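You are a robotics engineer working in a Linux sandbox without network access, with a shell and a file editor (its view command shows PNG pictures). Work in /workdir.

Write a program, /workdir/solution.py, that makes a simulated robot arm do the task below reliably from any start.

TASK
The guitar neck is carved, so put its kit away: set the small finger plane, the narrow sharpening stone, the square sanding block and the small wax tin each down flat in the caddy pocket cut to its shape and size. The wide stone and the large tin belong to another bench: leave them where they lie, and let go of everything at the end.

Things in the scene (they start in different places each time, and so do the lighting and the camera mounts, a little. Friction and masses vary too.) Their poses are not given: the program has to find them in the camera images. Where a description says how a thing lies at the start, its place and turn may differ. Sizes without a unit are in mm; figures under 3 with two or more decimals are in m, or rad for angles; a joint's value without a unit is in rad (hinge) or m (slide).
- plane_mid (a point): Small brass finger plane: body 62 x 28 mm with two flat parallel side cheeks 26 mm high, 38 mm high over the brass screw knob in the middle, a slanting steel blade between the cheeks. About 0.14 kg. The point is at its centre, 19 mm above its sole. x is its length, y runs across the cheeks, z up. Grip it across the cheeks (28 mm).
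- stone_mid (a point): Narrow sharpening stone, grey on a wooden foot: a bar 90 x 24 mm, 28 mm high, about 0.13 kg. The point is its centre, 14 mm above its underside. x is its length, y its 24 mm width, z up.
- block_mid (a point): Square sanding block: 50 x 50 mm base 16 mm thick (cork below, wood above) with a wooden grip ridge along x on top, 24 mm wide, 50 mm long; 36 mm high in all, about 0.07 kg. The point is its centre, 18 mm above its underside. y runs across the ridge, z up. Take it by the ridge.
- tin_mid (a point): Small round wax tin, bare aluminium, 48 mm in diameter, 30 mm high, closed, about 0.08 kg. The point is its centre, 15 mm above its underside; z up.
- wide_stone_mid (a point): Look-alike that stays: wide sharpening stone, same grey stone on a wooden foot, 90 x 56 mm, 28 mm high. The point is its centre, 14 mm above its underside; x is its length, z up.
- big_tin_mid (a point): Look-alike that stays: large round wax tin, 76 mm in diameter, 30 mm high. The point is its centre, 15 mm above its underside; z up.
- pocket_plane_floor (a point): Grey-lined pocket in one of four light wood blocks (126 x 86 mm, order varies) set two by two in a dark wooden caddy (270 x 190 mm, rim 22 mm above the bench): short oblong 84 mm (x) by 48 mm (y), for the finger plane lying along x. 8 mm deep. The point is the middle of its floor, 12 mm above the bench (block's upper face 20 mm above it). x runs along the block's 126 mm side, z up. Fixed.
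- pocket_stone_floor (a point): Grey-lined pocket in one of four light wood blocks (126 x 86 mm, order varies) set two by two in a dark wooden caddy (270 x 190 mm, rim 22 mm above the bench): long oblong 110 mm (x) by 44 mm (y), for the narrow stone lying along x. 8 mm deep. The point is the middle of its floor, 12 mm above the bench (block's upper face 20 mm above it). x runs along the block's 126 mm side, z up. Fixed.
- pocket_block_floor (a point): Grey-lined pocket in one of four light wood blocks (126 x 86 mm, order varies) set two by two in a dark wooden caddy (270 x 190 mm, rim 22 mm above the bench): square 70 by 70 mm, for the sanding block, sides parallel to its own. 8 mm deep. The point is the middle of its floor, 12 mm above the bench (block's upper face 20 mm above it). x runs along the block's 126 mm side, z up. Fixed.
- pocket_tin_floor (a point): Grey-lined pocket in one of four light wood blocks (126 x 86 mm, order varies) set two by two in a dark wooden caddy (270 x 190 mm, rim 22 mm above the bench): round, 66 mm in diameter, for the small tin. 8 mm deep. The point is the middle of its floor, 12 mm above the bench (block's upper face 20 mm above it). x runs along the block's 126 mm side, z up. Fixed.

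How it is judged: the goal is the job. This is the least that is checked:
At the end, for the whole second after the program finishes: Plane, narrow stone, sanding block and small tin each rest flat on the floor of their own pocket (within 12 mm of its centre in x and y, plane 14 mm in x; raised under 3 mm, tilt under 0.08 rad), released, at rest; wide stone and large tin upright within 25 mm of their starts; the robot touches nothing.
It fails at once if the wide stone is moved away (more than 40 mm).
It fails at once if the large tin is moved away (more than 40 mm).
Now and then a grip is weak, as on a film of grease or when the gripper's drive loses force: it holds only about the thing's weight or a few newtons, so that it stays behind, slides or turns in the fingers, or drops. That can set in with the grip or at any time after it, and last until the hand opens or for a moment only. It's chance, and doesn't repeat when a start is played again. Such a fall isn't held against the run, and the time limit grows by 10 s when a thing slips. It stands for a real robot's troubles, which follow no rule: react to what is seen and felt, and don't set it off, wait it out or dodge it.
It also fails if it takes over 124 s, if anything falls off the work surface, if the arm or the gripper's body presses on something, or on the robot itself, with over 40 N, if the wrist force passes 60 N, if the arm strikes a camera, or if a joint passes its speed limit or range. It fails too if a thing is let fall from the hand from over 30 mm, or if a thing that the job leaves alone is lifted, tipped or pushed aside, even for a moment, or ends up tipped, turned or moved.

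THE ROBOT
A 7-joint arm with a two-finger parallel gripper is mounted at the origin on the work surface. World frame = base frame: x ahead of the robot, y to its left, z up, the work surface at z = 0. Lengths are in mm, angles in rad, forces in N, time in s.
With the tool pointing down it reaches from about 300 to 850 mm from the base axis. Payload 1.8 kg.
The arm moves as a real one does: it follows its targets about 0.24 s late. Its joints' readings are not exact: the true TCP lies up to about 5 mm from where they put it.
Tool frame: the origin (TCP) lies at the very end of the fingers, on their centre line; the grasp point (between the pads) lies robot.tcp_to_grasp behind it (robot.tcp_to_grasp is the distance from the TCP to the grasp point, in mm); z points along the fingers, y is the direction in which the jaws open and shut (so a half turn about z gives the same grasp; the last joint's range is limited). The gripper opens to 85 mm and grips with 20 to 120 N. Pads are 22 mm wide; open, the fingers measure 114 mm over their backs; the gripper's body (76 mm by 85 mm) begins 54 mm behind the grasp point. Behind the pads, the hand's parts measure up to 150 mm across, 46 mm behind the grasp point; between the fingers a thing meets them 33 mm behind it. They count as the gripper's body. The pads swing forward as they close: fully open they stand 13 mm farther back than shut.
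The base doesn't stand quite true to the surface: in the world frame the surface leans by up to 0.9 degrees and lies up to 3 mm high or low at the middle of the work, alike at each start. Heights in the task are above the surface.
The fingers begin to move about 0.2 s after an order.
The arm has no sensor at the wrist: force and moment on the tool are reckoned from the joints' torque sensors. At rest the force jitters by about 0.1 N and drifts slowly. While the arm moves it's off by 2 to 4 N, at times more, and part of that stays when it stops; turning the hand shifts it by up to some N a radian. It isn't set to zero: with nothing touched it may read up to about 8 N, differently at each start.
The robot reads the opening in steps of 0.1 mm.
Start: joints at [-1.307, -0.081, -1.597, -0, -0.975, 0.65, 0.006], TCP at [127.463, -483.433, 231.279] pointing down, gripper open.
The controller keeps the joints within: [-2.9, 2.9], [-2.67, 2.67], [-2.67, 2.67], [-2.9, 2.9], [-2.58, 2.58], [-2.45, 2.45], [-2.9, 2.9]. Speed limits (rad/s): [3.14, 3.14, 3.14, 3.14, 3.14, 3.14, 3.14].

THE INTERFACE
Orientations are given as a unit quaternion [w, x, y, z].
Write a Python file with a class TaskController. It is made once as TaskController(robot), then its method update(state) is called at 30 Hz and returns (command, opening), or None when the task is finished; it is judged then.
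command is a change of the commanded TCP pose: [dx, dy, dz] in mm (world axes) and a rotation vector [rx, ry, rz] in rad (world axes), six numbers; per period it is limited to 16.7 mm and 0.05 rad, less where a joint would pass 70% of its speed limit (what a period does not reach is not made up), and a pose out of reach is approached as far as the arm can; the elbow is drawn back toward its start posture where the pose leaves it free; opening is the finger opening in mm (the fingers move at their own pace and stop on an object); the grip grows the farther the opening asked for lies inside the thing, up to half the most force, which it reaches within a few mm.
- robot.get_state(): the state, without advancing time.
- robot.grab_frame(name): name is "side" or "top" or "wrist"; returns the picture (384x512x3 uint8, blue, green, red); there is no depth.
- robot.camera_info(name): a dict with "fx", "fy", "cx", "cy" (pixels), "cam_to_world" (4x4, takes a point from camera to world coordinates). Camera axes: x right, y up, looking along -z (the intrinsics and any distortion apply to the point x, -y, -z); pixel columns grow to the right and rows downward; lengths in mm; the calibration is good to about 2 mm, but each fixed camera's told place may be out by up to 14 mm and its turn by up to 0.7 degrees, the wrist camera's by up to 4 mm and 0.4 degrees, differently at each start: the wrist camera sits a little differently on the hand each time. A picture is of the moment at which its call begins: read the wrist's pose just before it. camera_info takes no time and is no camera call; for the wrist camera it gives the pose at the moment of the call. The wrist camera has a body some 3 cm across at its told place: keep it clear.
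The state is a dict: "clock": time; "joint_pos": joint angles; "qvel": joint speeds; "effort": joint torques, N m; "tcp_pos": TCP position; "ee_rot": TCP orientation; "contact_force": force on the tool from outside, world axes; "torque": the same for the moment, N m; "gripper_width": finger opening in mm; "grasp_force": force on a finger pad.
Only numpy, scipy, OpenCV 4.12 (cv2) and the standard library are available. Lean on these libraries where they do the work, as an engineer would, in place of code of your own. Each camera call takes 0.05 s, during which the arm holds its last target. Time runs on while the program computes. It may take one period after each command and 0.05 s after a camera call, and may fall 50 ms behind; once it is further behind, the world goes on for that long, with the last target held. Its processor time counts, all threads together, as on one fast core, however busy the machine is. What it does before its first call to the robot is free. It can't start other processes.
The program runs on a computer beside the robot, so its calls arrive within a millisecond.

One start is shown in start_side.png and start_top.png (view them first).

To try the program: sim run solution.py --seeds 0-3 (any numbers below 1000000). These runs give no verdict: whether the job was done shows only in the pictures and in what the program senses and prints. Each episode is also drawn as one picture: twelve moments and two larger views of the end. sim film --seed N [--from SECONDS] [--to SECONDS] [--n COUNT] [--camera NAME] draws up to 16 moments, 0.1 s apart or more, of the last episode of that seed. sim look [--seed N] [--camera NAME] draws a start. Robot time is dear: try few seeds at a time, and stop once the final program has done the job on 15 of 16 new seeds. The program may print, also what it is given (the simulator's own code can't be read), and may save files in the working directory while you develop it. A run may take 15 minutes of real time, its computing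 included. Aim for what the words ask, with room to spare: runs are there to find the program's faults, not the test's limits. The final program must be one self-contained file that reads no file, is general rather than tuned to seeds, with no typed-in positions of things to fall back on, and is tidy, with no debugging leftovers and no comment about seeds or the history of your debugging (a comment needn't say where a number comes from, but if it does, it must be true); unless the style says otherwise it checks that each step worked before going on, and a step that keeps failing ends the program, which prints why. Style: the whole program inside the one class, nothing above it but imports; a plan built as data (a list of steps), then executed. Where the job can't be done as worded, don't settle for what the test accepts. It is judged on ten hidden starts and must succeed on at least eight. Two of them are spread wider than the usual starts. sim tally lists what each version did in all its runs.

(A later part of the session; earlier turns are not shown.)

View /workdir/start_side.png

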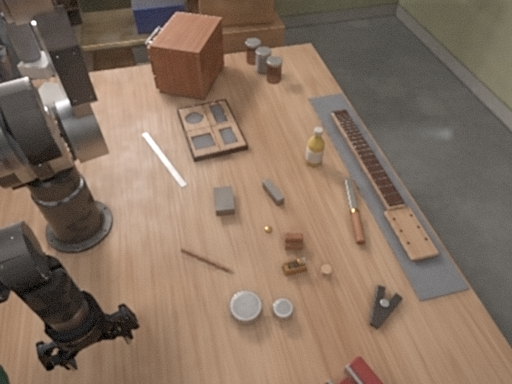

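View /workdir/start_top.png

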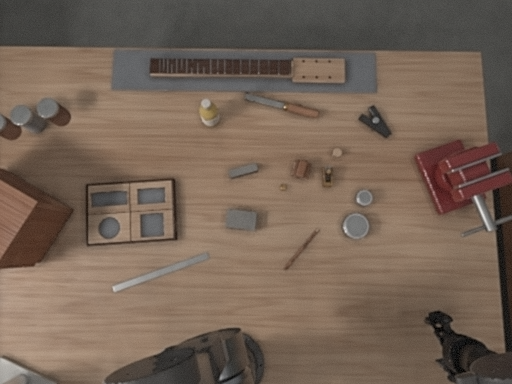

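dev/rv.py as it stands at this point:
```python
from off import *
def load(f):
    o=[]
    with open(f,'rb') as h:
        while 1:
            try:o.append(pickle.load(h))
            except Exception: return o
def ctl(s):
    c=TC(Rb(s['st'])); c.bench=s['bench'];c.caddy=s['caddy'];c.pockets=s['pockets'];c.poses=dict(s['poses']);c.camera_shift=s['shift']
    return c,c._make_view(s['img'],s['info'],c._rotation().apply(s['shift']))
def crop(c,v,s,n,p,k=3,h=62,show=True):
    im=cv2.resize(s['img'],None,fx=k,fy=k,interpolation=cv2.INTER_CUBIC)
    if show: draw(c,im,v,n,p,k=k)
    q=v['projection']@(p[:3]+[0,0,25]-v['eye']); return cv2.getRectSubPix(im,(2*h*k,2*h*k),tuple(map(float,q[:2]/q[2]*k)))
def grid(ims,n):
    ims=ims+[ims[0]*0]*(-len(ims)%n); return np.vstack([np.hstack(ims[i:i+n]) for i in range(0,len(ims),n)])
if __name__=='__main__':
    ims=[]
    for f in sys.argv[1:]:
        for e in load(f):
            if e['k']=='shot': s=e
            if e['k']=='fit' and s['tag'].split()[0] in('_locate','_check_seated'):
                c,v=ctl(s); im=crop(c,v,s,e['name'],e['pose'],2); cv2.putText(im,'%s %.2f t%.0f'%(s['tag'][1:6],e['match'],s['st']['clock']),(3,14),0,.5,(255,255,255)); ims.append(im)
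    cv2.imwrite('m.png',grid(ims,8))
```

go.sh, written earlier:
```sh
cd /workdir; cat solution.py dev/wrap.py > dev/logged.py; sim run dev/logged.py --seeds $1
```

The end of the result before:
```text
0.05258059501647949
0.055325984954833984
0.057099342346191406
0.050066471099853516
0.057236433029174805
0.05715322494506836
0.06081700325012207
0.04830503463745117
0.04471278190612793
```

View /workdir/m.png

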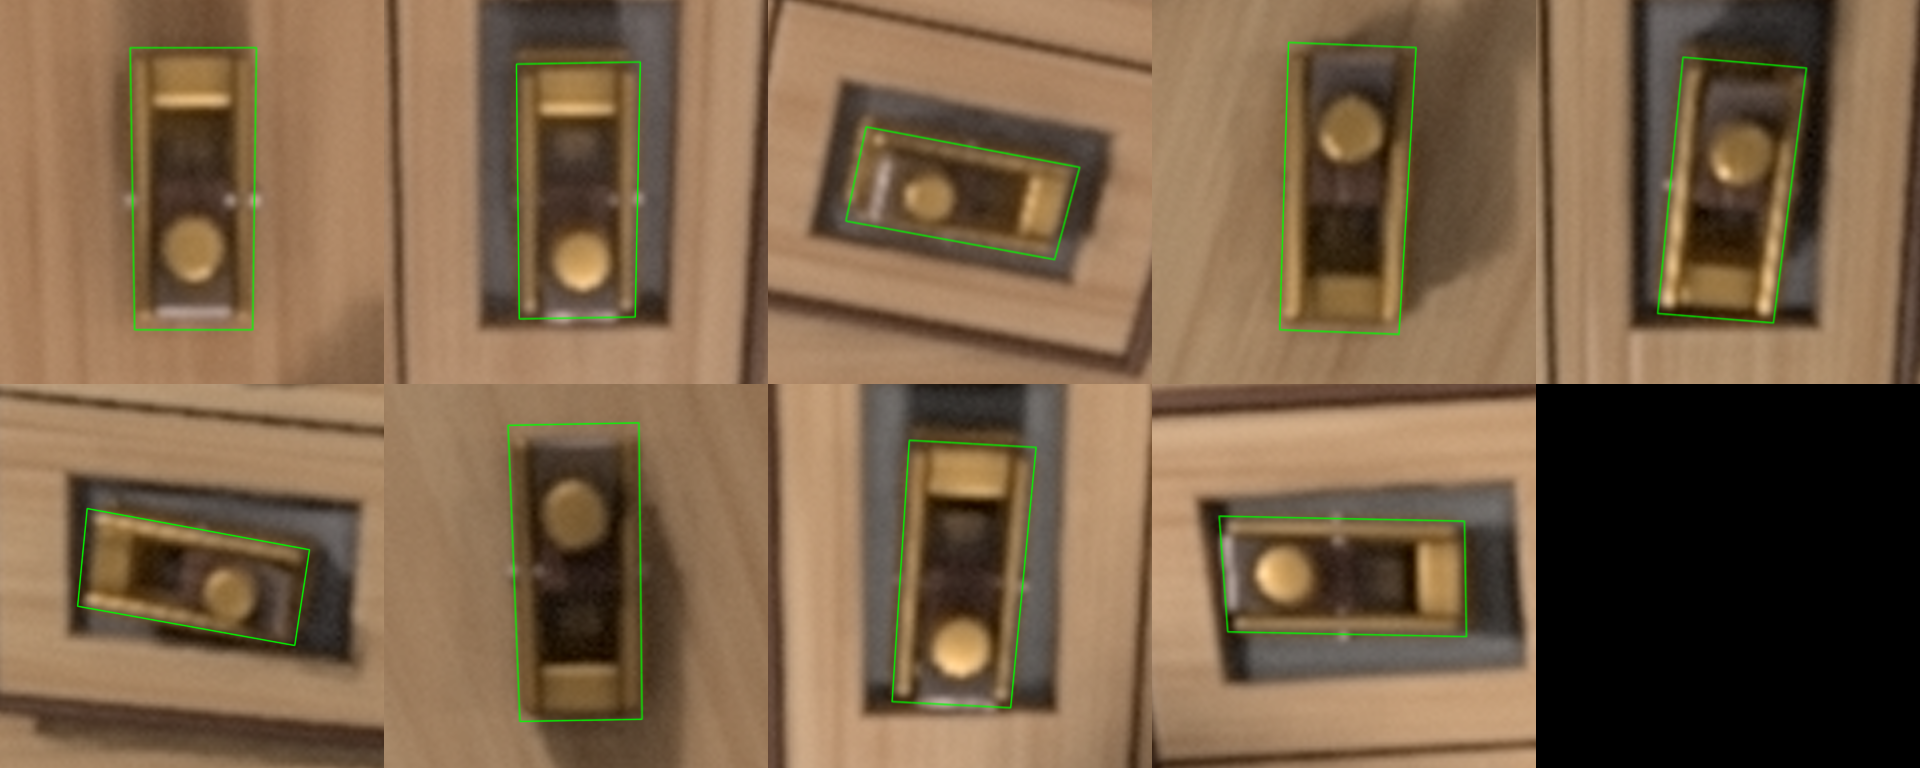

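```bash
cd /workdir; bash dev/go.sh 6-13 | grep -v drawn
```

```text
seed 6: stopped at 44.13 s: the force at the wrist passed 60 N (44.13 s, 1.06 s of it while the program computed)
  peaks (forces smoothed over 0.04 s; joint_speed as a share of its limit): {'wrist_N': 63.39, 'joint_speed': 0.7}
  printed:
    log 32249 0
    5.9 bench [ 5.   1.5 -1.3 -3.3  3.2] [-0.5 10.5  2.2]
    16.6 shift [ 1.5 -0.1  0. ] caddy [425.3 291.2   5.1   1.5] felt -1.5
      23.6 weak _carry stone 17.2 w 23.7 [ 593.5 -349.1   64.5]
    31.3 stone contact 0.6 off [0.3 0.8] match 0.71 / 0.66
seed 7: stopped at 66.49 s: the arm or the gripper's body pressed on something with over 40 N (gripper body on vice_c4) (66.49 s, 1.03 s of it while the program computed)
  peaks (forces smoothed over 0.04 s; joint_speed as a share of its limit): {'wrist_N': 29.75, 'joint_speed': 0.61}
  printed:
    log 27956 0
    6.1 bench [ 2.9  1.1 -1.6 -0.7] [-0.8  6.4  1.2]
    16.5 shift [2.1 1.4 0. ] caddy [496.  318.6   2.9   1.4] felt 1.3
    30.4 stone contact -0.2 off [ 1.6 -0.3] match 0.76 / 0.62
    44.6 plane contact -0.7 off [0.5 0.5] match 0.63 / 0.82
    57.8 tin contact -1.4 off [ 0.5 -1.5] match 0.78 / 0.70
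seed 8: ran (73.1 s, 1.08 s of it while the program computed)
  peaks (forces smoothed over 0.04 s; joint_speed as a share of its limit): {'wrist_N': 22.34, 'joint_speed': 0.63}
  printed:
    log 32068 0
    5.9 bench [ 1.9 -1.6 -0.9 -0.6] [-6.3  3.9  3.5]
    16.4 shift [2.2 0.6 0. ] caddy [455.9 236.8   1.5   1.7] felt 1.8
    26.8 stone contact -1.7 off [ 0.  -1.6] match 0.72 / 0.56
    41.9 plane contact 0.8 off [ 1.3 -1.6] match 0.68 / 0.78
    55.5 tin contact -0.5 off [ 1.  -1.7] match 0.75 / 0.67
    68.3 block contact -0.4 off [6.1 7.4] match 0.49 / 0.30
    All four things are seen in their pockets.
seed 9: ran (62.19 s, 12.26 s of it while the program computed)
  peaks (forces smoothed over 0.04 s; joint_speed as a share of its limit): {'wrist_N': 1.37, 'joint_speed': 0.25}
  printed:
    log 30432 0
    11.6 bench [] [0. 0. 0.]
    11.6 s, set-up: cannot find the block
    23.8 bench [] [0. 0. 0.]
    23.8 s, set-up: cannot find the block
    35.6 bench [] [0. 0. 0.]
    35.6 s, set-up: cannot find the block
    47.5 bench [] [0. 0. 0.]
    47.5 s, set-up: cannot find the block
    59.3 bench [] [0. 0. 0.]
    59.3 s, set-up: cannot find the block
    Stopped after 5 failures; the last: cannot find the block
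seed 10: stopped at 42.51 s: the force at the wrist passed 60 N (42.51 s, 1.13 s of it while the program computed)
  peaks (forces smoothed over 0.04 s; joint_speed as a share of its limit): {'wrist_N': 62.87, 'joint_speed': 0.6}
  printed:
    log 32630 0
    6.0 bench [-0.1 -2.2 -7.8] [ 2.4 12.1 -4.2]
    16.2 shift [3.2 4.  0. ] caddy [524.7 230.7  -0.1   1.4] felt 3.8
    29.5 stone contact -4.3 off [-0.   0.3] match 0.71 / 0.63
      35.0 weak _carry plane 23.5 w 27.5 [ 643.6 -147.6    9.4]
      38.8 weak _set_down plane 22.4 w 27.5 [579.3 287.   74.4]
seed 11: ran (90.4 s, 1.05 s of it while the program computed)
  peaks (forces smoothed over 0.04 s; joint_speed as a share of its limit): {'wrist_N': 23.91, 'joint_speed': 0.47}
  printed:
    log 29148 0
    6.0 bench [-1.6 -2.4 -2.5] [-0.1  2.  -2.1]
    16.2 shift [ 4.4 -2.4  0. ] caddy [454.2 238.6  -1.6   1.3] felt 5.0
    28.6 stone contact -0.6 off [ 1.  -1.3] match 0.74 / 0.56
    43.8 plane contact 3.1 off [-11.6  -1.4] match 0.60 / 0.70
    43.8 s, plane: lies on or against the edge of its pocket
    58.5 plane contact 2.2 off [ 3.6 -2.1] match 0.82 / 0.75
    70.9 tin contact 1.2 off [ 1.4 -1.8] match 0.73 / 0.70
    85.3 block contact 1.3 off [-0.1 -0.3] match 0.45 / 0.42
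    All four things are seen in their pockets.
seed 12: ran (76.98 s, 0.92 s of it while the program computed)
  peaks (forces smoothed over 0.04 s; joint_speed as a share of its limit): {'wrist_N': 14.75, 'joint_speed': 0.59}
  printed:
    log 30429 0
    6.0 bench [ 4.6  0.6  1.3 -0.1] [2.8 7.2 0.9]
    16.4 shift [-0.2  1.6  0. ] caddy [525.1 206.3   3.8   1.4] felt -0.3
    31.2 stone contact -1.6 off [ 1.2 -0. ] match 0.74 / 0.69
    45.5 plane contact -0.5 off [ 2.3 -1.3] match 0.51 / 0.80
    59.0 tin contact 0.7 off [ 0.1 -0.7] match 0.77 / 0.70
    71.9 block contact -1.7 off [-3.9 -2. ] match 0.63 / 0.56
    All four things are seen in their pockets.
seed 13: ran (79.73 s, 1.0 s of it while the program computed)
  peaks (forces smoothed over 0.04 s; joint_speed as a share of its limit): {'wrist_N': 18.78, 'joint_speed': 0.61}
  printed:
    log 32305 0
    6.0 bench [ 3.1  1.6  1.4 -2.6 -1.2] [10.   5.1 -4.4]
    16.4 shift [-0.3 -2.6  0. ] caddy [577.8 294.1   2.9   1.5] felt 1.7
    31.3 stone contact 0.1 off [ 0.8 -1.4] match 0.69 / 0.59
      37.9 weak _carry plane 15.6 w 27.6 [556.3 -62.7  12.4]
    38.3 s, plane: slipped from the fingers
    50.5 plane contact -0.2 off [ 1.2 -1.4] match 0.61 / 0.79
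    63.4 tin contact -0.4 off [ 0.8 -1.9] match 0.75 / 0.71
    75.8 block contact 0.6 off [2.2 0.1] match 0.51 / 0.55
    All four things are seen in their pockets.
8 run
```

```bash
cd /workdir; cat > dev/tr.py <<'E'
from rv import *
f,t0,t1,k=sys.argv[1],float(sys.argv[2]),float(sys.argv[3]),int(sys.argv[4])
for e in [e for e in load(f) if e['k']=='st' and t0<e['clock']<t1][::k]: print('%.2f'%e['clock'],e['tag'],e['tcp_pos'],e['tcp_pos']-e['goal'],e['contact_force'],'%.1f %.0f'%(e['gripper_width'],e['grasp_force']),e['joint_pos'])
E
python3 dev/tr.py data/r_32249_0.pkl 39 45 5; python3 dev/tr.py data/r_32630_0.pkl 34.5 43 5;  python3 dev/tr.py data/r_27956_0.pkl 63 67 8; sim film --seed 6 --from 33 --to 44.1 --n 12 --camera wrist;  sim film --seed 10 --from 34 --to 42.5 --n 12 --camera wrist; ls -t pics | head -12
```

```text
39.02 _carry plane [ 440.7 -118.7   65.8] [ 18.4 -61.2   2. ] [-4.4  0.8 -1.7] 27.3 30 [-0.3 -0.1 -1.9  0.  -0.9  0.4 -0.2]
39.19 _carry plane [430.9 -80.   66.1] [ 17.5 -67.4   2.2] [-3.5  0.9 -1.4] 27.3 30 [-0.2 -0.1 -2.   0.  -0.9  0.4  0.1]
39.36 _carry plane [422.  -37.2  66.2] [ 16.3 -70.5   2.4] [-3.4  1.  -2.6] 27.3 30 [-0.1 -0.2 -2.   0.  -0.9  0.4  0.4]
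39.52 _carry plane [413.9   7.8  66.2] [ 15.  -70.5   2.4] [-2.9  0.3 -1.2] 27.3 30 [ 0.  -0.2 -2.   0.  -0.9  0.4  0.7]
39.69 _carry plane [406.5  53.3  66.2] [ 13.6 -67.6   2.3] [-2.   1.7 -0.5] 27.3 30 [ 0.1 -0.2 -2.1  0.  -0.9  0.4  1. ]
39.86 _carry plane [398.4  96.8  66.1] [ 10.5 -61.9   2.3] [-2.   0.8 -0.2] 27.3 30 [ 0.2 -0.2 -2.1  0.  -0.9  0.4  1.3]
40.02 _carry plane [389.2 136.   64.1] [  5.7 -54.2   0.2] [-1.6  1.2 -1.1] 27.3 30 [ 0.3 -0.2 -2.   0.  -0.9  0.4  1.6]
40.19 _carry plane [384.5 171.1  64.3] [  4.6 -42.2   0.5] [-1.2  1.7 -0.4] 27.3 30 [ 0.4 -0.2 -2.   0.  -0.9  0.4  1.8]
40.36 _carry plane [379.9 198.9  64.2] [  2.5 -27.5   0.4] [ 0.2  0.9 -1.2] 27.3 30 [ 0.5 -0.2 -2.   0.  -0.9  0.4  2. ]
40.52 _carry plane [376.4 217.7  64.1] [ -0.6 -10.9   0.3] [-0.3  1.5 -1.3] 27.3 30 [ 0.5 -0.1 -2.   0.  -0.9  0.4  2.1]
40.69 _carry plane [374.7 226.4  64. ] [-2.3 -2.2  0.2] [ 0.4 -0.1 -1.2] 27.3 30 [ 0.5 -0.1 -2.   0.  -0.9  0.4  2.2]
40.86 _carry plane [375.2 229.2  63. ] [-1.8  0.6 -0.8] [-0.7  1.4 -2.3] 27.3 30 [ 0.6 -0.1 -2.   0.  -0.9  0.4  2.2]
41.02 _set_down plane [375.4 229.9  62.3] [-1.6  1.3 -1.5] [-0.5  1.1 -1.8] 27.3 30 [ 0.6 -0.1 -2.   0.  -0.9  0.4  2.2]
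41.19 _set_down plane [375.9 229.8  62.1] [-1.1  1.2 -1.7] [-0.5  0.7 -1.9] 27.3 30 [ 0.6 -0.1 -2.   0.  -0.9  0.4  2.2]
41.36 _set_down plane [376.  229.6  62.2] [-1.   1.   1.8] [-0.4  0.5 -1.5] 27.3 30 [ 0.6 -0.1 -2.   0.  -0.9  0.4  2.2]
41.52 _set_down plane [376.8 229.8  61.8] [-0.2  1.2  5.5] [-1.2  0.9 -1.4] 27.3 30 [ 0.6 -0.1 -2.  -0.  -0.9  0.4  2.2]
41.69 _set_down plane [377.1 229.8  59.5] [0.1 1.2 7.4] [-0.3  1.5 -0.4] 27.3 30 [ 0.6 -0.1 -2.  -0.  -0.9  0.4  2.2]
41.86 _set_down plane [379.8 230.1  57.2] [2.8 1.5 9.2] [-0.2  2.1 -0.5] 27.3 30 [ 0.6 -0.1 -2.  -0.  -0.9  0.4  2.2]
42.02 _set_down plane [378.1 228.1  51.4] [ 1.1 -0.5  7.6] [-0.2  1.2 -1.7] 27.3 30 [ 0.6 -0.1 -2.  -0.  -0.9  0.4  2.2]
42.19 _set_down plane [377.4 227.4  46.6] [ 0.4 -1.2  7. ] [ 0.1  2.1 -0.4] 27.3 30 [ 0.5 -0.1 -2.  -0.  -0.9  0.4  2.2]
42.36 _set_down plane [377.  227.1  42.2] [-0.  -1.5  6.7] [-0.   1.4 -0.4] 27.3 30 [ 0.5 -0.1 -2.  -0.  -0.9  0.4  2.2]
42.52 _set_down plane [377.  227.1  38. ] [-0.1 -1.5  6.6] [ 0.8  1.7 -1.1] 27.3 30 [ 0.5 -0.1 -2.  -0.  -0.9  0.4  2.2]
42.69 _set_down plane [377.1 227.2  33.8] [ 0.1 -1.4  6.6] [1.4 1.  0.4] 27.3 30 [ 0.5 -0.1 -2.  -0.  -0.9  0.4  2.2]
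42.86 _set_down plane [377.3 227.3  29.6] [ 0.3 -1.3  6.6] [ 0.3  1.7 -0. ] 27.3 30 [ 0.5 -0.1 -2.  -0.  -0.9  0.3  2.2]
43.02 _set_down plane [377.3 227.6  25.4] [ 0.3 -1.   6. ] [1.  1.1 0.5] 27.3 30 [ 0.6 -0.1 -2.  -0.  -0.9  0.3  2.2]
43.19 _set_down plane [377.1 228.4  22.3] [ 0.1 -0.2  2.8] [0.1 1.1 4.7] 27.4 30 [ 0.6 -0.1 -2.  -0.  -0.8  0.3  2.2]
43.36 _set_down plane [377.2 229.2  20.5] [0.2 0.6 1.1] [ 1.  -0.4  4.7] 27.4 30 [ 0.6 -0.1 -2.  -0.  -0.8  0.3  2.2]
43.52 _set_down plane [377.1 229.7  20. ] [0.1 1.1 0.5] [ 1.4 -0.3  4.6] 27.4 30 [ 0.6 -0.1 -2.   0.  -0.8  0.3  2.2]
43.69 _set_down plane [377.2 229.9  18.9] [ 0.2  1.3 -0.5] [ 3.3  0.8 -2. ] 37.7 59 [ 0.6 -0.1 -2.   0.  -0.8  0.3  2.2]
43.86 _check_seated plane [377.2 229.9  18.9] [ 0.2  1.3 -7.1] [ 2.8  1.5 -1.3] 37.7 59 [ 0.6 -0.1 -2.   0.  -0.8  0.3  2.2]
44.02 _check_seated plane [377.2 229.9  19. ] [  0.2   1.3 -39.6] [  6.8   3.  -13.2] 37.7 59 [ 0.6 -0.1 -2.   0.  -0.8  0.3  2.2]
34.53 _grip plane [ 643.  -147.4    9.5] [ 0.1  0.  -2. ] [0.8 0.2 2.4] 46.1 0 [-0.2  0.5 -1.4  0.  -0.7  0.6  0.5]
34.70 _grip plane [ 643.1 -147.4    9.3] [ 0.2 -0.  -2.2] [ 0.4 -0.1  9.2] 27.7 6 [-0.2  0.5 -1.4  0.  -0.7  0.6  0.5]
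34.87 _carry plane [ 643.6 -147.6    9.5] [ 0.7 -0.2 -2.4] [0.3 1.7 9.4] 26.6 65 [-0.2  0.5 -1.4  0.  -0.7  0.6  0.5]
35.03 _carry plane [ 643.6 -147.6    9.4] [  0.7  -0.1 -16.2] [0.8 1.8 4.4] 27.5 23 [-0.2  0.5 -1.4  0.  -0.7  0.6  0.5]
35.20 _carry plane [ 640.3 -146.8   10.2] [ -2.6   0.6 -38.8] [ 0.9  0.5 -0.4] 27.5 22 [-0.2  0.5 -1.4  0.  -0.7  0.6  0.5]
35.37 _carry plane [ 640.1 -146.7   29.9] [ -2.8   0.7 -40. ] [ 0.7  2.6 -0.6] 27.5 22 [-0.2  0.5 -1.4  0.  -0.7  0.6  0.5]
35.53 _carry plane [ 644.1 -147.6   55.9] [  1.3  -0.3 -20.7] [-0.3  1.8  0.1] 27.5 22 [-0.2  0.5 -1.3  0.  -0.7  0.6  0.5]
35.70 _carry plane [ 643.7 -147.5   69.2] [ 7.7 -2.9 -7.5] [ 1.5  1.8 -0.7] 27.5 22 [-0.2  0.5 -1.3  0.  -0.7  0.6  0.5]
35.87 _carry plane [ 641.6 -146.9   75.4] [20.9 -8.7 -1.3] [2.1 1.2 0.2] 27.5 22 [-0.2  0.5 -1.3  0.  -0.7  0.6  0.5]
36.03 _carry plane [ 629.2 -141.5   75.5] [ 30.5 -14.2  -1.2] [ 1.8  0.8 -0.1] 27.5 22 [-0.2  0.4 -1.4  0.  -0.7  0.6  0.5]
36.20 _carry plane [ 610.8 -132.7   75.4] [ 38.8 -21.9  -1.2] [2.2 2.  0.3] 27.5 22 [-0.2  0.4 -1.4  0.  -0.8  0.6  0.6]
36.37 _carry plane [ 587.6 -119.4   76.3] [ 43.9 -32.2  -0.3] [2.5 0.8 0.2] 27.5 22 [-0.2  0.3 -1.5  0.  -0.8  0.5  0.7]
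36.53 _carry plane [561.2 -99.6  77. ] [ 43.  -44.5   0.4] [-0.1  1.4  0.4] 27.5 22 [-0.2  0.2 -1.6  0.  -0.8  0.5  0.7]
36.70 _carry plane [535.1 -72.   77.6] [ 35.  -57.    0.9] [2.6 1.1 1.1] 27.5 22 [-0.1  0.1 -1.7  0.  -0.8  0.5  0.9]
36.87 _carry plane [513.8 -36.5  77.9] [ 21.4 -66.4   1.2] [0.7 0.5 0.8] 27.5 22 [-0.1  0.1 -1.8  0.  -0.8  0.5  1. ]
37.03 _carry plane [500.9   5.1  77.8] [  6.3 -70.9   1.2] [1.2 2.2 0.1] 27.5 22 [ 0.   0.  -1.8  0.  -0.9  0.4  1.2]
37.20 _carry plane [496.7  49.3  77.7] [ -6.9 -70.9   1. ] [1.8 1.5 1.3] 27.5 22 [ 0.1  0.  -1.8  0.  -0.9  0.4  1.3]
37.37 _carry plane [496.8  92.7  76.1] [-20.2 -68.3  -0.6] [ 0.3  2.2 -0.6] 27.5 22 [ 0.2  0.1 -1.8  0.  -0.9  0.4  1.5]
37.53 _carry plane [507.7 134.9  76.4] [-24.7 -62.7  -0.3] [-0.4  2.2  0.4] 27.5 22 [ 0.3  0.1 -1.7  0.  -0.8  0.5  1.7]
37.70 _carry plane [521.  173.5  76.2] [-26.6 -55.5  -0.5] [ 0.   2.8 -0.1] 27.5 22 [ 0.3  0.2 -1.7  0.  -0.8  0.5  1.8]
37.87 _carry plane [535.5 207.7  75.9] [-25.6 -46.8  -0.8] [0.2 2.  0.2] 27.5 22 [ 0.4  0.2 -1.6  0.  -0.8  0.5  1.9]
38.03 _carry plane [549.5 236.5  75.5] [-22.2 -36.7  -1.1] [-0.2  2.6 -0.1] 27.5 22 [ 0.4  0.3 -1.5  0.  -0.8  0.6  2. ]
38.20 _carry plane [561.3 259.3  75.1] [-16.8 -25.3  -1.5] [0.5 2.8 0.5] 27.5 22 [ 0.4  0.4 -1.5  0.  -0.8  0.6  2.1]
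38.37 _carry plane [569.9 275.1  74.8] [ -9.8 -12.3  -1.8] [1.3 2.5 0.9] 27.5 22 [ 0.5  0.4 -1.4  0.  -0.7  0.6  2.2]
38.53 _carry plane [576.4 283.8  74.6] [-3.3 -3.6 -2.1] [0.2 2.7 0.1] 27.5 22 [ 0.5  0.4 -1.4  0.  -0.7  0.6  2.2]
38.70 _carry plane [578.6 286.2  74.4] [-1.2 -1.3 -2.3] [ 0.1  1.1 -1. ] 27.5 22 [ 0.5  0.4 -1.4 -0.  -0.7  0.6  2.2]
38.87 _set_down plane [579.4 287.1  74.4] [-0.3 -0.4 -2.2] [ 0.6  2.  -0.1] 27.5 22 [ 0.5  0.4 -1.4 -0.  -0.7  0.6  2.2]
39.03 _set_down plane [579.7 287.4  74.4] [-0.1 -0.  -2.3] [ 0.9  2.4 -0.3] 27.5 22 [ 0.5  0.4 -1.4 -0.  -0.7  0.6  2.2]
39.20 _set_down plane [579.8 287.6  74.6] [0.1 0.1 2.1] [-0.1  2.6  0.5] 27.5 22 [ 0.5  0.4 -1.4 -0.  -0.7  0.6  2.2]
39.37 _set_down plane [579.9 287.6  74.4] [0.1 0.1 6.1] [0.  3.7 0.5] 27.5 22 [ 0.5  0.4 -1.4 -0.  -0.7  0.6  2.2]
39.53 _set_down plane [580.7 288.   72.2] [0.9 0.5 8. ] [0.4 3.  0.8] 27.5 22 [ 0.5  0.4 -1.4 -0.  -0.7  0.6  2.2]
39.70 _set_down plane [582.2 288.8  69.3] [2.5 1.3 9.3] [-0.3  2.7  1. ] 27.5 22 [ 0.5  0.4 -1.4 -0.  -0.7  0.6  2.2]
39.87 _set_down plane [579.8 287.6  63. ] [0.1 0.1 7.2] [0.5 3.  0.2] 27.5 22 [ 0.5  0.4 -1.4 -0.  -0.7  0.6  2.2]
40.03 _set_down plane [579.3 287.3  58.6] [-0.4 -0.2  6.9] [0.4 3.  0.2] 27.5 22 [ 0.5  0.4 -1.4 -0.  -0.7  0.6  2.2]
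40.20 _set_down plane [579.  287.2  54.2] [-0.7 -0.3  6.7] [1.1 2.7 1.1] 27.5 22 [ 0.5  0.5 -1.4 -0.  -0.7  0.6  2.2]
40.37 _set_down plane [579.1 287.2  50. ] [-0.7 -0.3  6.6] [1.3 3.2 0.9] 27.5 22 [ 0.5  0.5 -1.4 -0.  -0.7  0.6  2.2]
40.53 _set_down plane [579.2 287.3  45.8] [-0.5 -0.2  6.6] [1.6 2.1 1.6] 27.5 22 [ 0.5  0.5 -1.4 -0.  -0.7  0.6  2.2]
40.70 _set_down plane [579.4 287.3  41.6] [-0.4 -0.1  6.6] [-0.4  2.9  2.7] 27.5 22 [ 0.5  0.5 -1.4 -0.  -0.7  0.6  2.2]
40.87 _set_down plane [579.5 287.4  37.4] [-0.2 -0.1  6.6] [0.1 3.1 0.7] 27.5 22 [ 0.5  0.5 -1.4 -0.  -0.7  0.6  2.2]
41.03 _set_down plane [579.5 287.7  33.2] [-0.2  0.2  6.6] [0.7 3.  1.2] 27.5 22 [ 0.5  0.5 -1.4  0.  -0.7  0.6  2.2]
41.20 _set_down plane [579.5 287.8  29.1] [-0.2  0.4  6.6] [0.2 2.9 1.3] 27.5 22 [ 0.5  0.5 -1.4  0.  -0.7  0.6  2.2]
41.37 _set_down plane [579.5 287.9  24.9] [-0.2  0.4  6.1] [0.4 2.3 0.6] 27.5 22 [ 0.5  0.5 -1.4  0.  -0.7  0.6  2.2]
41.53 _set_down plane [579.8 288.2  22. ] [0.1 0.7 3.2] [0.2 3.7 5.5] 27.5 24 [ 0.5  0.5 -1.4  0.  -0.7  0.6  2.2]
41.70 _set_down plane [579.9 288.1  19.9] [0.1 0.7 1. ] [-0.2  3.   4.8] 27.5 26 [ 0.5  0.5 -1.4  0.  -0.7  0.6  2.2]
41.87 _set_down plane [580.1 287.8  19.4] [0.3 0.3 0.5] [0.3 3.7 4.4] 27.5 26 [ 0.5  0.5 -1.4  0.  -0.7  0.6  2.2]
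42.03 _set_down plane [579.8 287.3  18.4] [ 0.1 -0.2 -0.5] [1.1 3.4 1.5] 37.1 63 [ 0.5  0.5 -1.4  0.  -0.7  0.6  2.2]
42.20 _check_seated plane [579.8 287.3  18.4] [ 0.1 -0.2 -7.1] [1.1 3.6 1.1] 37.1 63 [ 0.5  0.5 -1.4  0.  -0.7  0.6  2.2]
42.37 _check_seated plane [579.8 287.3  18.4] [  0.1  -0.2 -39.8] [ 1.9  3.7 -2.1] 37.1 63 [ 0.5  0.5 -1.4  0.  -0.7  0.6  2.2]
63.03 _locate block [ 584.8 -582.3  355.2] [-19.8   4.2 -24.8] [-1.6  0.2 -0.1] 85.0 0 [-0.8  1.1 -0.  -0.  -0.   1.9 -0.7]
63.30 _locate block [ 586.9 -579.5  358.4] [-17.7   7.  -21.6] [-1.1 -1.9  0.6] 85.0 0 [-0.8  1.1 -0.  -0.  -0.   2.  -0.7]
63.62 _locate block [ 588.6 -578.2  358.3] [ -9.9   8.2 -14.6] [-1.5 -0.9  1.2] 85.0 0 [-0.8  1.1 -0.  -0.  -0.   2.  -0.7]
63.88 _locate block [ 586.4 -577.9  346.8] [28.   7.9 21.2] [-0.2  0.4  1.6] 85.0 0 [-0.8  1.  -0.3 -0.  -0.1  1.8 -0.7]
64.15 _locate block [ 548.4 -578.9  305.2] [48.6  6.1 48.6] [ 1.  -1.1  1.1] 85.0 0 [-0.8  0.8 -0.7 -0.  -0.1  1.6 -0.5]
64.42 _locate block [ 491.3 -578.5  238.7] [45.8  5.6 46. ] [ 1.4 -0.2  0.9] 85.0 0 [-0.9  0.6 -1.  -0.  -0.2  1.4 -0.2]
64.68 _locate block [ 438.2 -577.   176.7] [20.1  6.7 16.2] [-0.1 -1.1 -0.5] 85.0 0 [-0.9  0.5 -1.2 -0.  -0.3  1.2  0.1]
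64.95 _locate block [ 411.7 -575.7  145.8] [ -6.    8.  -14.2] [ 0.6 -2.2  0.7] 85.0 0 [-0.9  0.5 -1.3 -0.  -0.3  1.1  0.2]
65.22 _locate block [ 404.3 -575.1  139.3] [-13.5   8.6 -20.7] [ 1.3 -1.2  0.4] 85.0 0 [-0.9  0.5 -1.3 -0.  -0.3  1.   0.2]
65.48 _locate block [ 402.  -574.7  139.4] [-15.7   9.  -20.6] [ 0.3 -1.3 -0.2] 85.0 0 [-1.   0.5 -1.3 -0.  -0.4  1.   0.2]
65.75 _grip block [ 402.  -575.   138.3] [-16.3   9.1 -21.6] [-0.  -1.3 -0.2] 85.0 0 [-1.   0.5 -1.2 -0.  -0.4  1.   0.2]
66.07 _grip block [ 405.4 -579.8  138.2] [-43.1  31.2 -14.3] [-0.9  0.8  0.4] 77.3 0 [-1.   0.5 -1.2 -0.  -0.5  1.   0.2]
66.33 _grip block [ 430.5 -606.   129.5] [-48.2  31.9 -15.6] [-0.4 -0.8 -0.6] 42.1 0 [-0.9  0.6 -1.1 -0.  -0.5  1.   0.2]
picture: /workdir/pics/part_2_6.png
picture: /workdir/pics/part_3_10.png
part_3_10.png
part_2_6.png
film_20_13.png
film_20_12.png
film_20_11.png
film_20_10.png
film_20_9.png
film_20_8.png
film_20_7.png
film_20_6.png
film_12_5.png
film_12_4.png
```

```bash
cd /workdir; cat > dev/t6.py <<'E'
from rv import *
ims=[]
def add(f,sel):
    for s in [e for e in load(f) if e['k']=='shot' and sel(e)]:
        c,v=ctl(s); g=lambda x:cv2.cvtColor(np.clip(x,0,255).astype(np.uint8),cv2.COLOR_GRAY2BGR)
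        ims.append(np.vstack([s['img'][:300],g(v['red'][:300,:,3]*255)])); print(s['tag'],s['st']['clock'],s['poses'].get('block'))
add('data/r_27956_0.pkl',lambda e:e['st']['clock']<5 and e['st']['clock']>1 or 'block' in e['tag'])
add('data/r_30432_0.pkl',lambda e:e['st']['clock']<4)
add('data/r_32068_0.pkl',lambda e:e['tag']=='_check_seated block')
cv2.imwrite('m.png',grid(ims[:12],4))
for e in load('data/r_27956_0.pkl')+load('data/r_30432_0.pkl')[:600]:
    if e['k']=='fit' and e['name']=='block': print(e)
E
python3 dev/t6.py; sim film --seed 11 --from 30 --to 44 --n 12 --camera wrist
```

View /workdir/m.png

View /workdir/pics/part_4_11.png

```text
_survey  2.6667 None
_survey  4.2833 None
_locate block 61.3833 [ 614.6 -564.5    0.     2.9]
_locate block 63.4667 [ 614.6 -564.5    0.     2.9]
_locate block 65.75 [ 614.6 -564.5    0.     2.9]
_survey  2.6667 None
_check_seated block 68.35 [401.7 294.3  13.5  -1.4]
{'k': 'fit', 'name': 'block', 'pose': array([ 614.6, -564.5,    0. ,    2.9]), 'match': np.float32(0.3003073), 'radius': 320}
{'k': 'fit', 'name': 'block', 'pose': array([564.9,  38.5,   0. ,   0. ]), 'match': 0.0, 'radius': 320}
{'k': 'fit', 'name': 'block', 'pose': array([346.4, 606. ,   0. ,   1. ]), 'match': np.float32(0.26184097), 'radius': 320}
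{'k': 'fit', 'name': 'block', 'pose': array([ 595.2, -586.4,   -3. ,    0.8]), 'match': np.float32(0.21086699), 'radius': 30}
{'k': 'fit', 'name': 'block', 'pose': array([ 469.2, -642.5,   -3.3,    2. ]), 'match': np.float32(0.51494247), 'radius': 280}
{'k': 'fit', 'name': 'block', 'pose': array([ 479.3, -638.4,   -3.2,    2. ]), 'match': np.float32(0.36726135), 'radius': 30}
{'k': 'fit', 'name': 'block', 'pose': array([ 616.9, -556.6,    0. ,    0.1]), 'match': np.float32(0.18420729), 'radius': 320}
{'k': 'fit', 'name': 'block', 'pose': array([564.9,  38.5,   0. ,   0. ]), 'match': 0.0, 'radius': 320}
{'k': 'fit', 'name': 'block', 'pose': array([679.4,   3.3,   0. ,   1. ]), 'match': np.float32(0.1830994), 'radius': 320}
{'k': 'fit', 'name': 'block', 'pose': array([ 616.9, -556.6,    0. ,    0.1]), 'match': np.float32(0.18420729), 'radius': 320}
{'k': 'fit', 'name': 'block', 'pose': array([564.9,  38.5,   0. ,   0. ]), 'match': 0.0, 'radius': 320}
{'k': 'fit', 'name': 'block', 'pose': array([679.4,   3.3,   0. ,   1. ]), 'match': np.float32(0.1830994), 'radius': 320}
{'k': 'fit', 'name': 'block', 'pose': array([388.1, 556.7,   0. ,   0.8]), 'match': np.float32(0.14795938), 'radius': 320}
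{'k': 'fit', 'name': 'block', 'pose': array([414.1,  21.2,   0. ,   0. ]), 'match': 0.0, 'radius': 320}
{'k': 'fit', 'name': 'block', 'pose': array([ 586.3, -580.4,    0. ,    1.6]), 'match': np.float32(0.22890845), 'radius': 320}
{'k': 'fit', 'name': 'block', 'pose': array([ 616.7, -567.9,    0. ,    2.8]), 'match': np.float32(0.25107282), 'radius': 320}
{'k': 'fit', 'name': 'block', 'pose': array([564.9,  38.5,   0. ,   0. ]), 'match': 0.0, 'radius': 320}
{'k': 'fit', 'name': 'block', 'pose': array([682.5,   7.5,   0. ,   1. ]), 'match': np.float32(0.20075668), 'radius': 320}
picture: /workdir/pics/part_4_11.png
```

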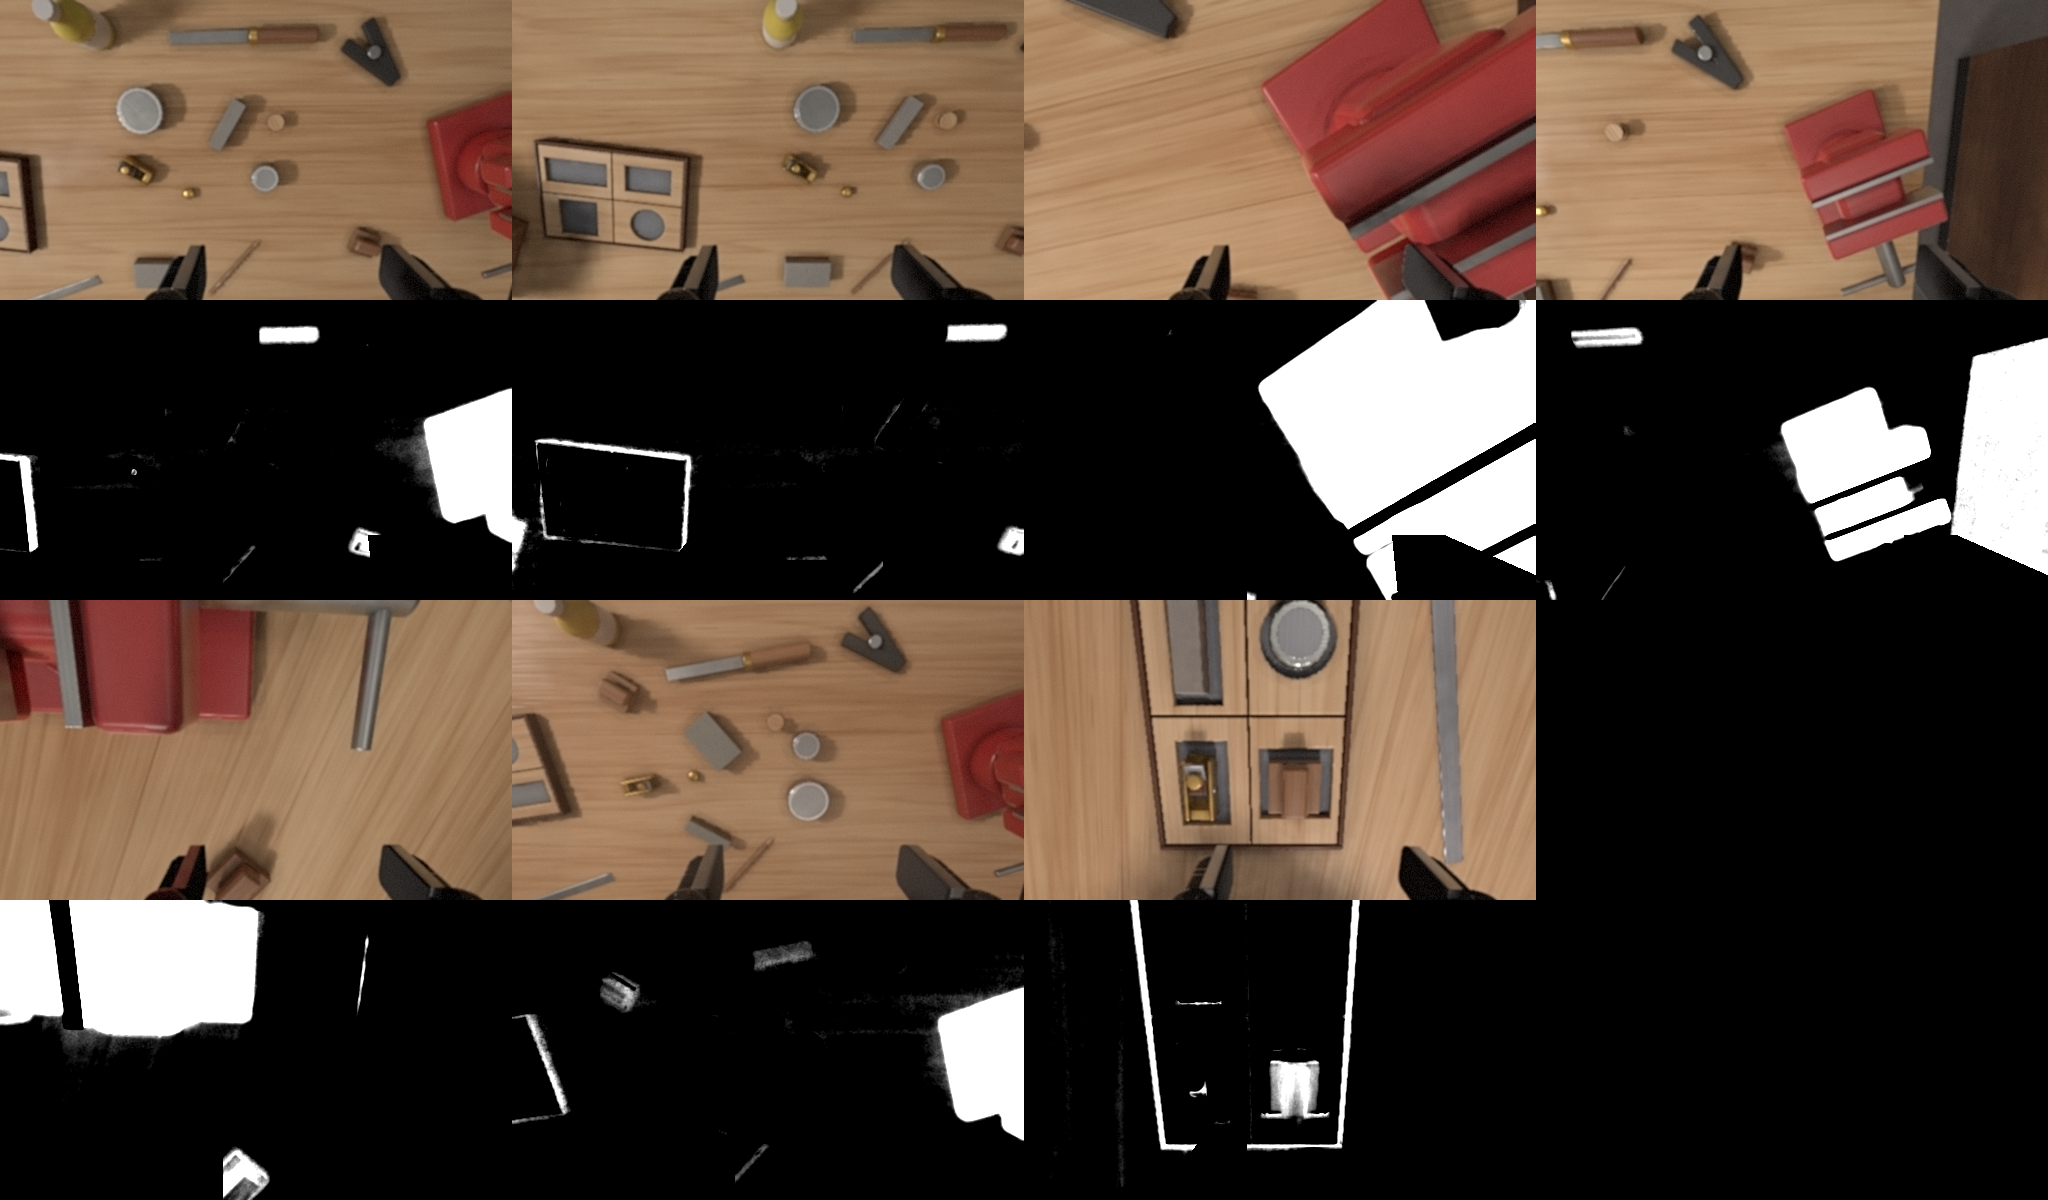

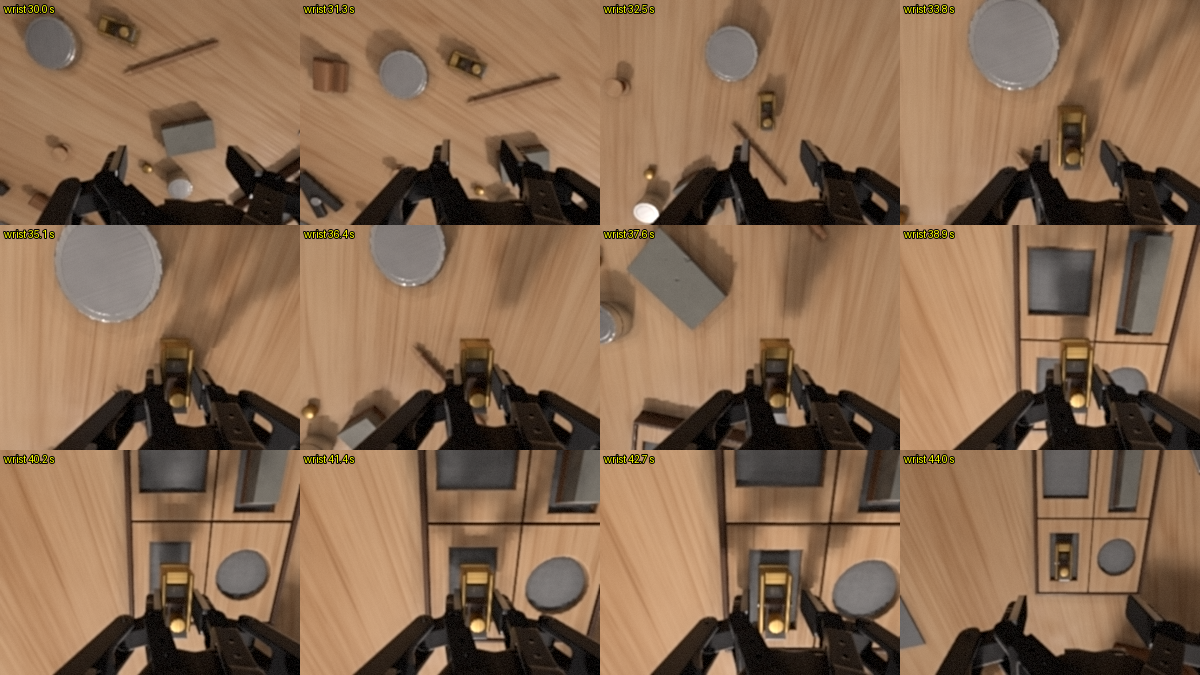

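```bash
cd /workdir; cat > dev/t7.py <<'E'
from rv import *
import os
name=sys.argv[1]; ims=[]
for f in sorted(glob.glob('data/r_*'),key=os.path.getmtime):
    for e in load(f):
        if e['k']=='shot': s=e
        if e['k']=='fit' and e['name']==name and s['tag'].split()[0] in sys.argv[2].split(',') and e['radius']<50 and e['pose'][1]>-500:
            c,v=ctl(s); p,m=c._search(v,name,e['pose'][:2],30,e['pose'][2])
            im=crop(c,v,s,name,p,2,55); cv2.putText(im,'%s %.2f>%.2f'%(f[7:14],e['match'],m),(3,14),0,.5,(255,255,255)); ims.append(im)
            if name=='block' and len(sys.argv)>3:
                X,Y=np.meshgrid(np.arange(-22,22.),np.arange(-22,22.)); P=np.dstack([c._to_world(p,np.dstack([X,Y])),0*X+p[2]+16])
                F=c._sample(v,'red',P)[...,:3]/[1,2.5,2]; W=v['red'][:230,:,:3]/[1,2.5,2]; F[...,0]-=np.median(W[...,0]); np.set_printoptions(precision=2)
                print(f,s['tag'][:7],F[:6].mean((0,1)),F[14:30].mean((0,1)),F[-6:].mean((0,1)),np.std(W[...,1:],(0,1)))
cv2.imwrite('m_%s.png'%name,grid(ims,9))
E
python3 dev/t7.py plane _locate,_check_seated; python3 dev/t7.py block _locate,_check_seated,_inspect 1; python3 -c "
import cv2,numpy as np
cv2.imwrite('m.png',np.vstack([cv2.imread('m_plane.png'),cv2.imread('m_block.png')]))"
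```

View /workdir/m.png

```text
data/r_28745_0.pkl _locate [-0.65  0.1   0.02] [-0.27  0.1   0.01] [-0.42  0.12  0.02] [0.03 0.03]
data/r_28745_0.pkl _check_ [-0.32  0.09 -0.01] [-0.26  0.1   0.01] [-0.27  0.08 -0.01] [0.06 0.1 ]
data/r_28745_0.pkl _inspec [-0.37  0.11  0.01] [-0.21  0.1   0.01] [-0.27  0.09 -0.  ] [0.05 0.07]
data/r_29888_0.pkl _locate [-0.43  0.12  0.03] [-0.33  0.13  0.05] [-0.48  0.14  0.04] [0.07 0.09]
data/r_29888_0.pkl _check_ [-0.35  0.11  0.  ] [-0.32  0.12  0.03] [-0.94  0.16  0.06] [0.04 0.07]
data/r_29888_0.pkl _inspec [-0.46  0.13  0.02] [-0.36  0.13  0.04] [-0.97  0.17  0.07] [0.05 0.07]
data/r_31527_0.pkl _locate [-0.92  0.12  0.02] [-0.41  0.1  -0.01] [-0.53  0.11  0.  ] [0.04 0.06]
data/r_31527_0.pkl _check_ [-0.67  0.1   0.  ] [-0.31  0.1   0.01] [-0.74  0.1  -0.  ] [0.09 0.09]
data/r_31527_0.pkl _inspec [-1.02  0.12  0.  ] [-0.62  0.1  -0.  ] [-1.    0.11  0.  ] [0.07 0.08]
data/r_32068_0.pkl _locate [-0.65  0.1   0.03] [-0.42  0.12  0.03] [-0.42  0.1   0.03] [0.07 0.08]
data/r_32068_0.pkl _check_ [-0.39 -0.03 -0.12] [-0.4   0.1   0.01] [-0.34  0.09  0.  ] [0.07 0.1 ]
data/r_32068_0.pkl _inspec [-0.24  0.07 -0.01] [-0.32  0.11  0.02] [-0.29  0.09  0.01] [0.06 0.07]
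data/r_30429_0.pkl _locate [-0.32  0.11  0.02] [-0.27  0.13  0.04] [-0.97  0.17  0.09] [0.07 0.07]
data/r_30429_0.pkl _check_ [-0.24  0.1   0.  ] [-0.25  0.13  0.04] [-0.91  0.18  0.1 ] [0.05 0.07]
data/r_30429_0.pkl _inspec [-0.29  0.11  0.02] [-0.25  0.13  0.05] [-0.82  0.18  0.11] [0.05 0.07]
data/r_29148_0.pkl _locate [-0.9   0.15  0.1 ] [-0.37  0.1   0.06] [-0.52  0.11  0.07] [0.31 0.09]
data/r_29148_0.pkl _check_ [-0.48  0.1   0.02] [-0.43  0.1   0.04] [-0.42  0.08  0.02] [0.06 0.07]
data/r_29148_0.pkl _inspec [-0.51  0.13  0.07] [-0.31  0.11  0.06] [-0.47  0.11  0.06] [0.07 0.08]
data/r_32305_0.pkl _locate [-0.36  0.09 -0.01] [-0.35  0.12  0.  ] [-0.8  0.1  0. ] [0.04 0.06]
data/r_32305_0.pkl _check_ [-0.34  0.09 -0.01] [-0.38  0.13  0.02] [-0.94  0.13  0.04] [0.05 0.05]
data/r_32305_0.pkl _inspec [-0.31  0.04 -0.06] [-0.21  0.07 -0.06] [-0.99  0.1   0.02] [0.06 0.07]
```

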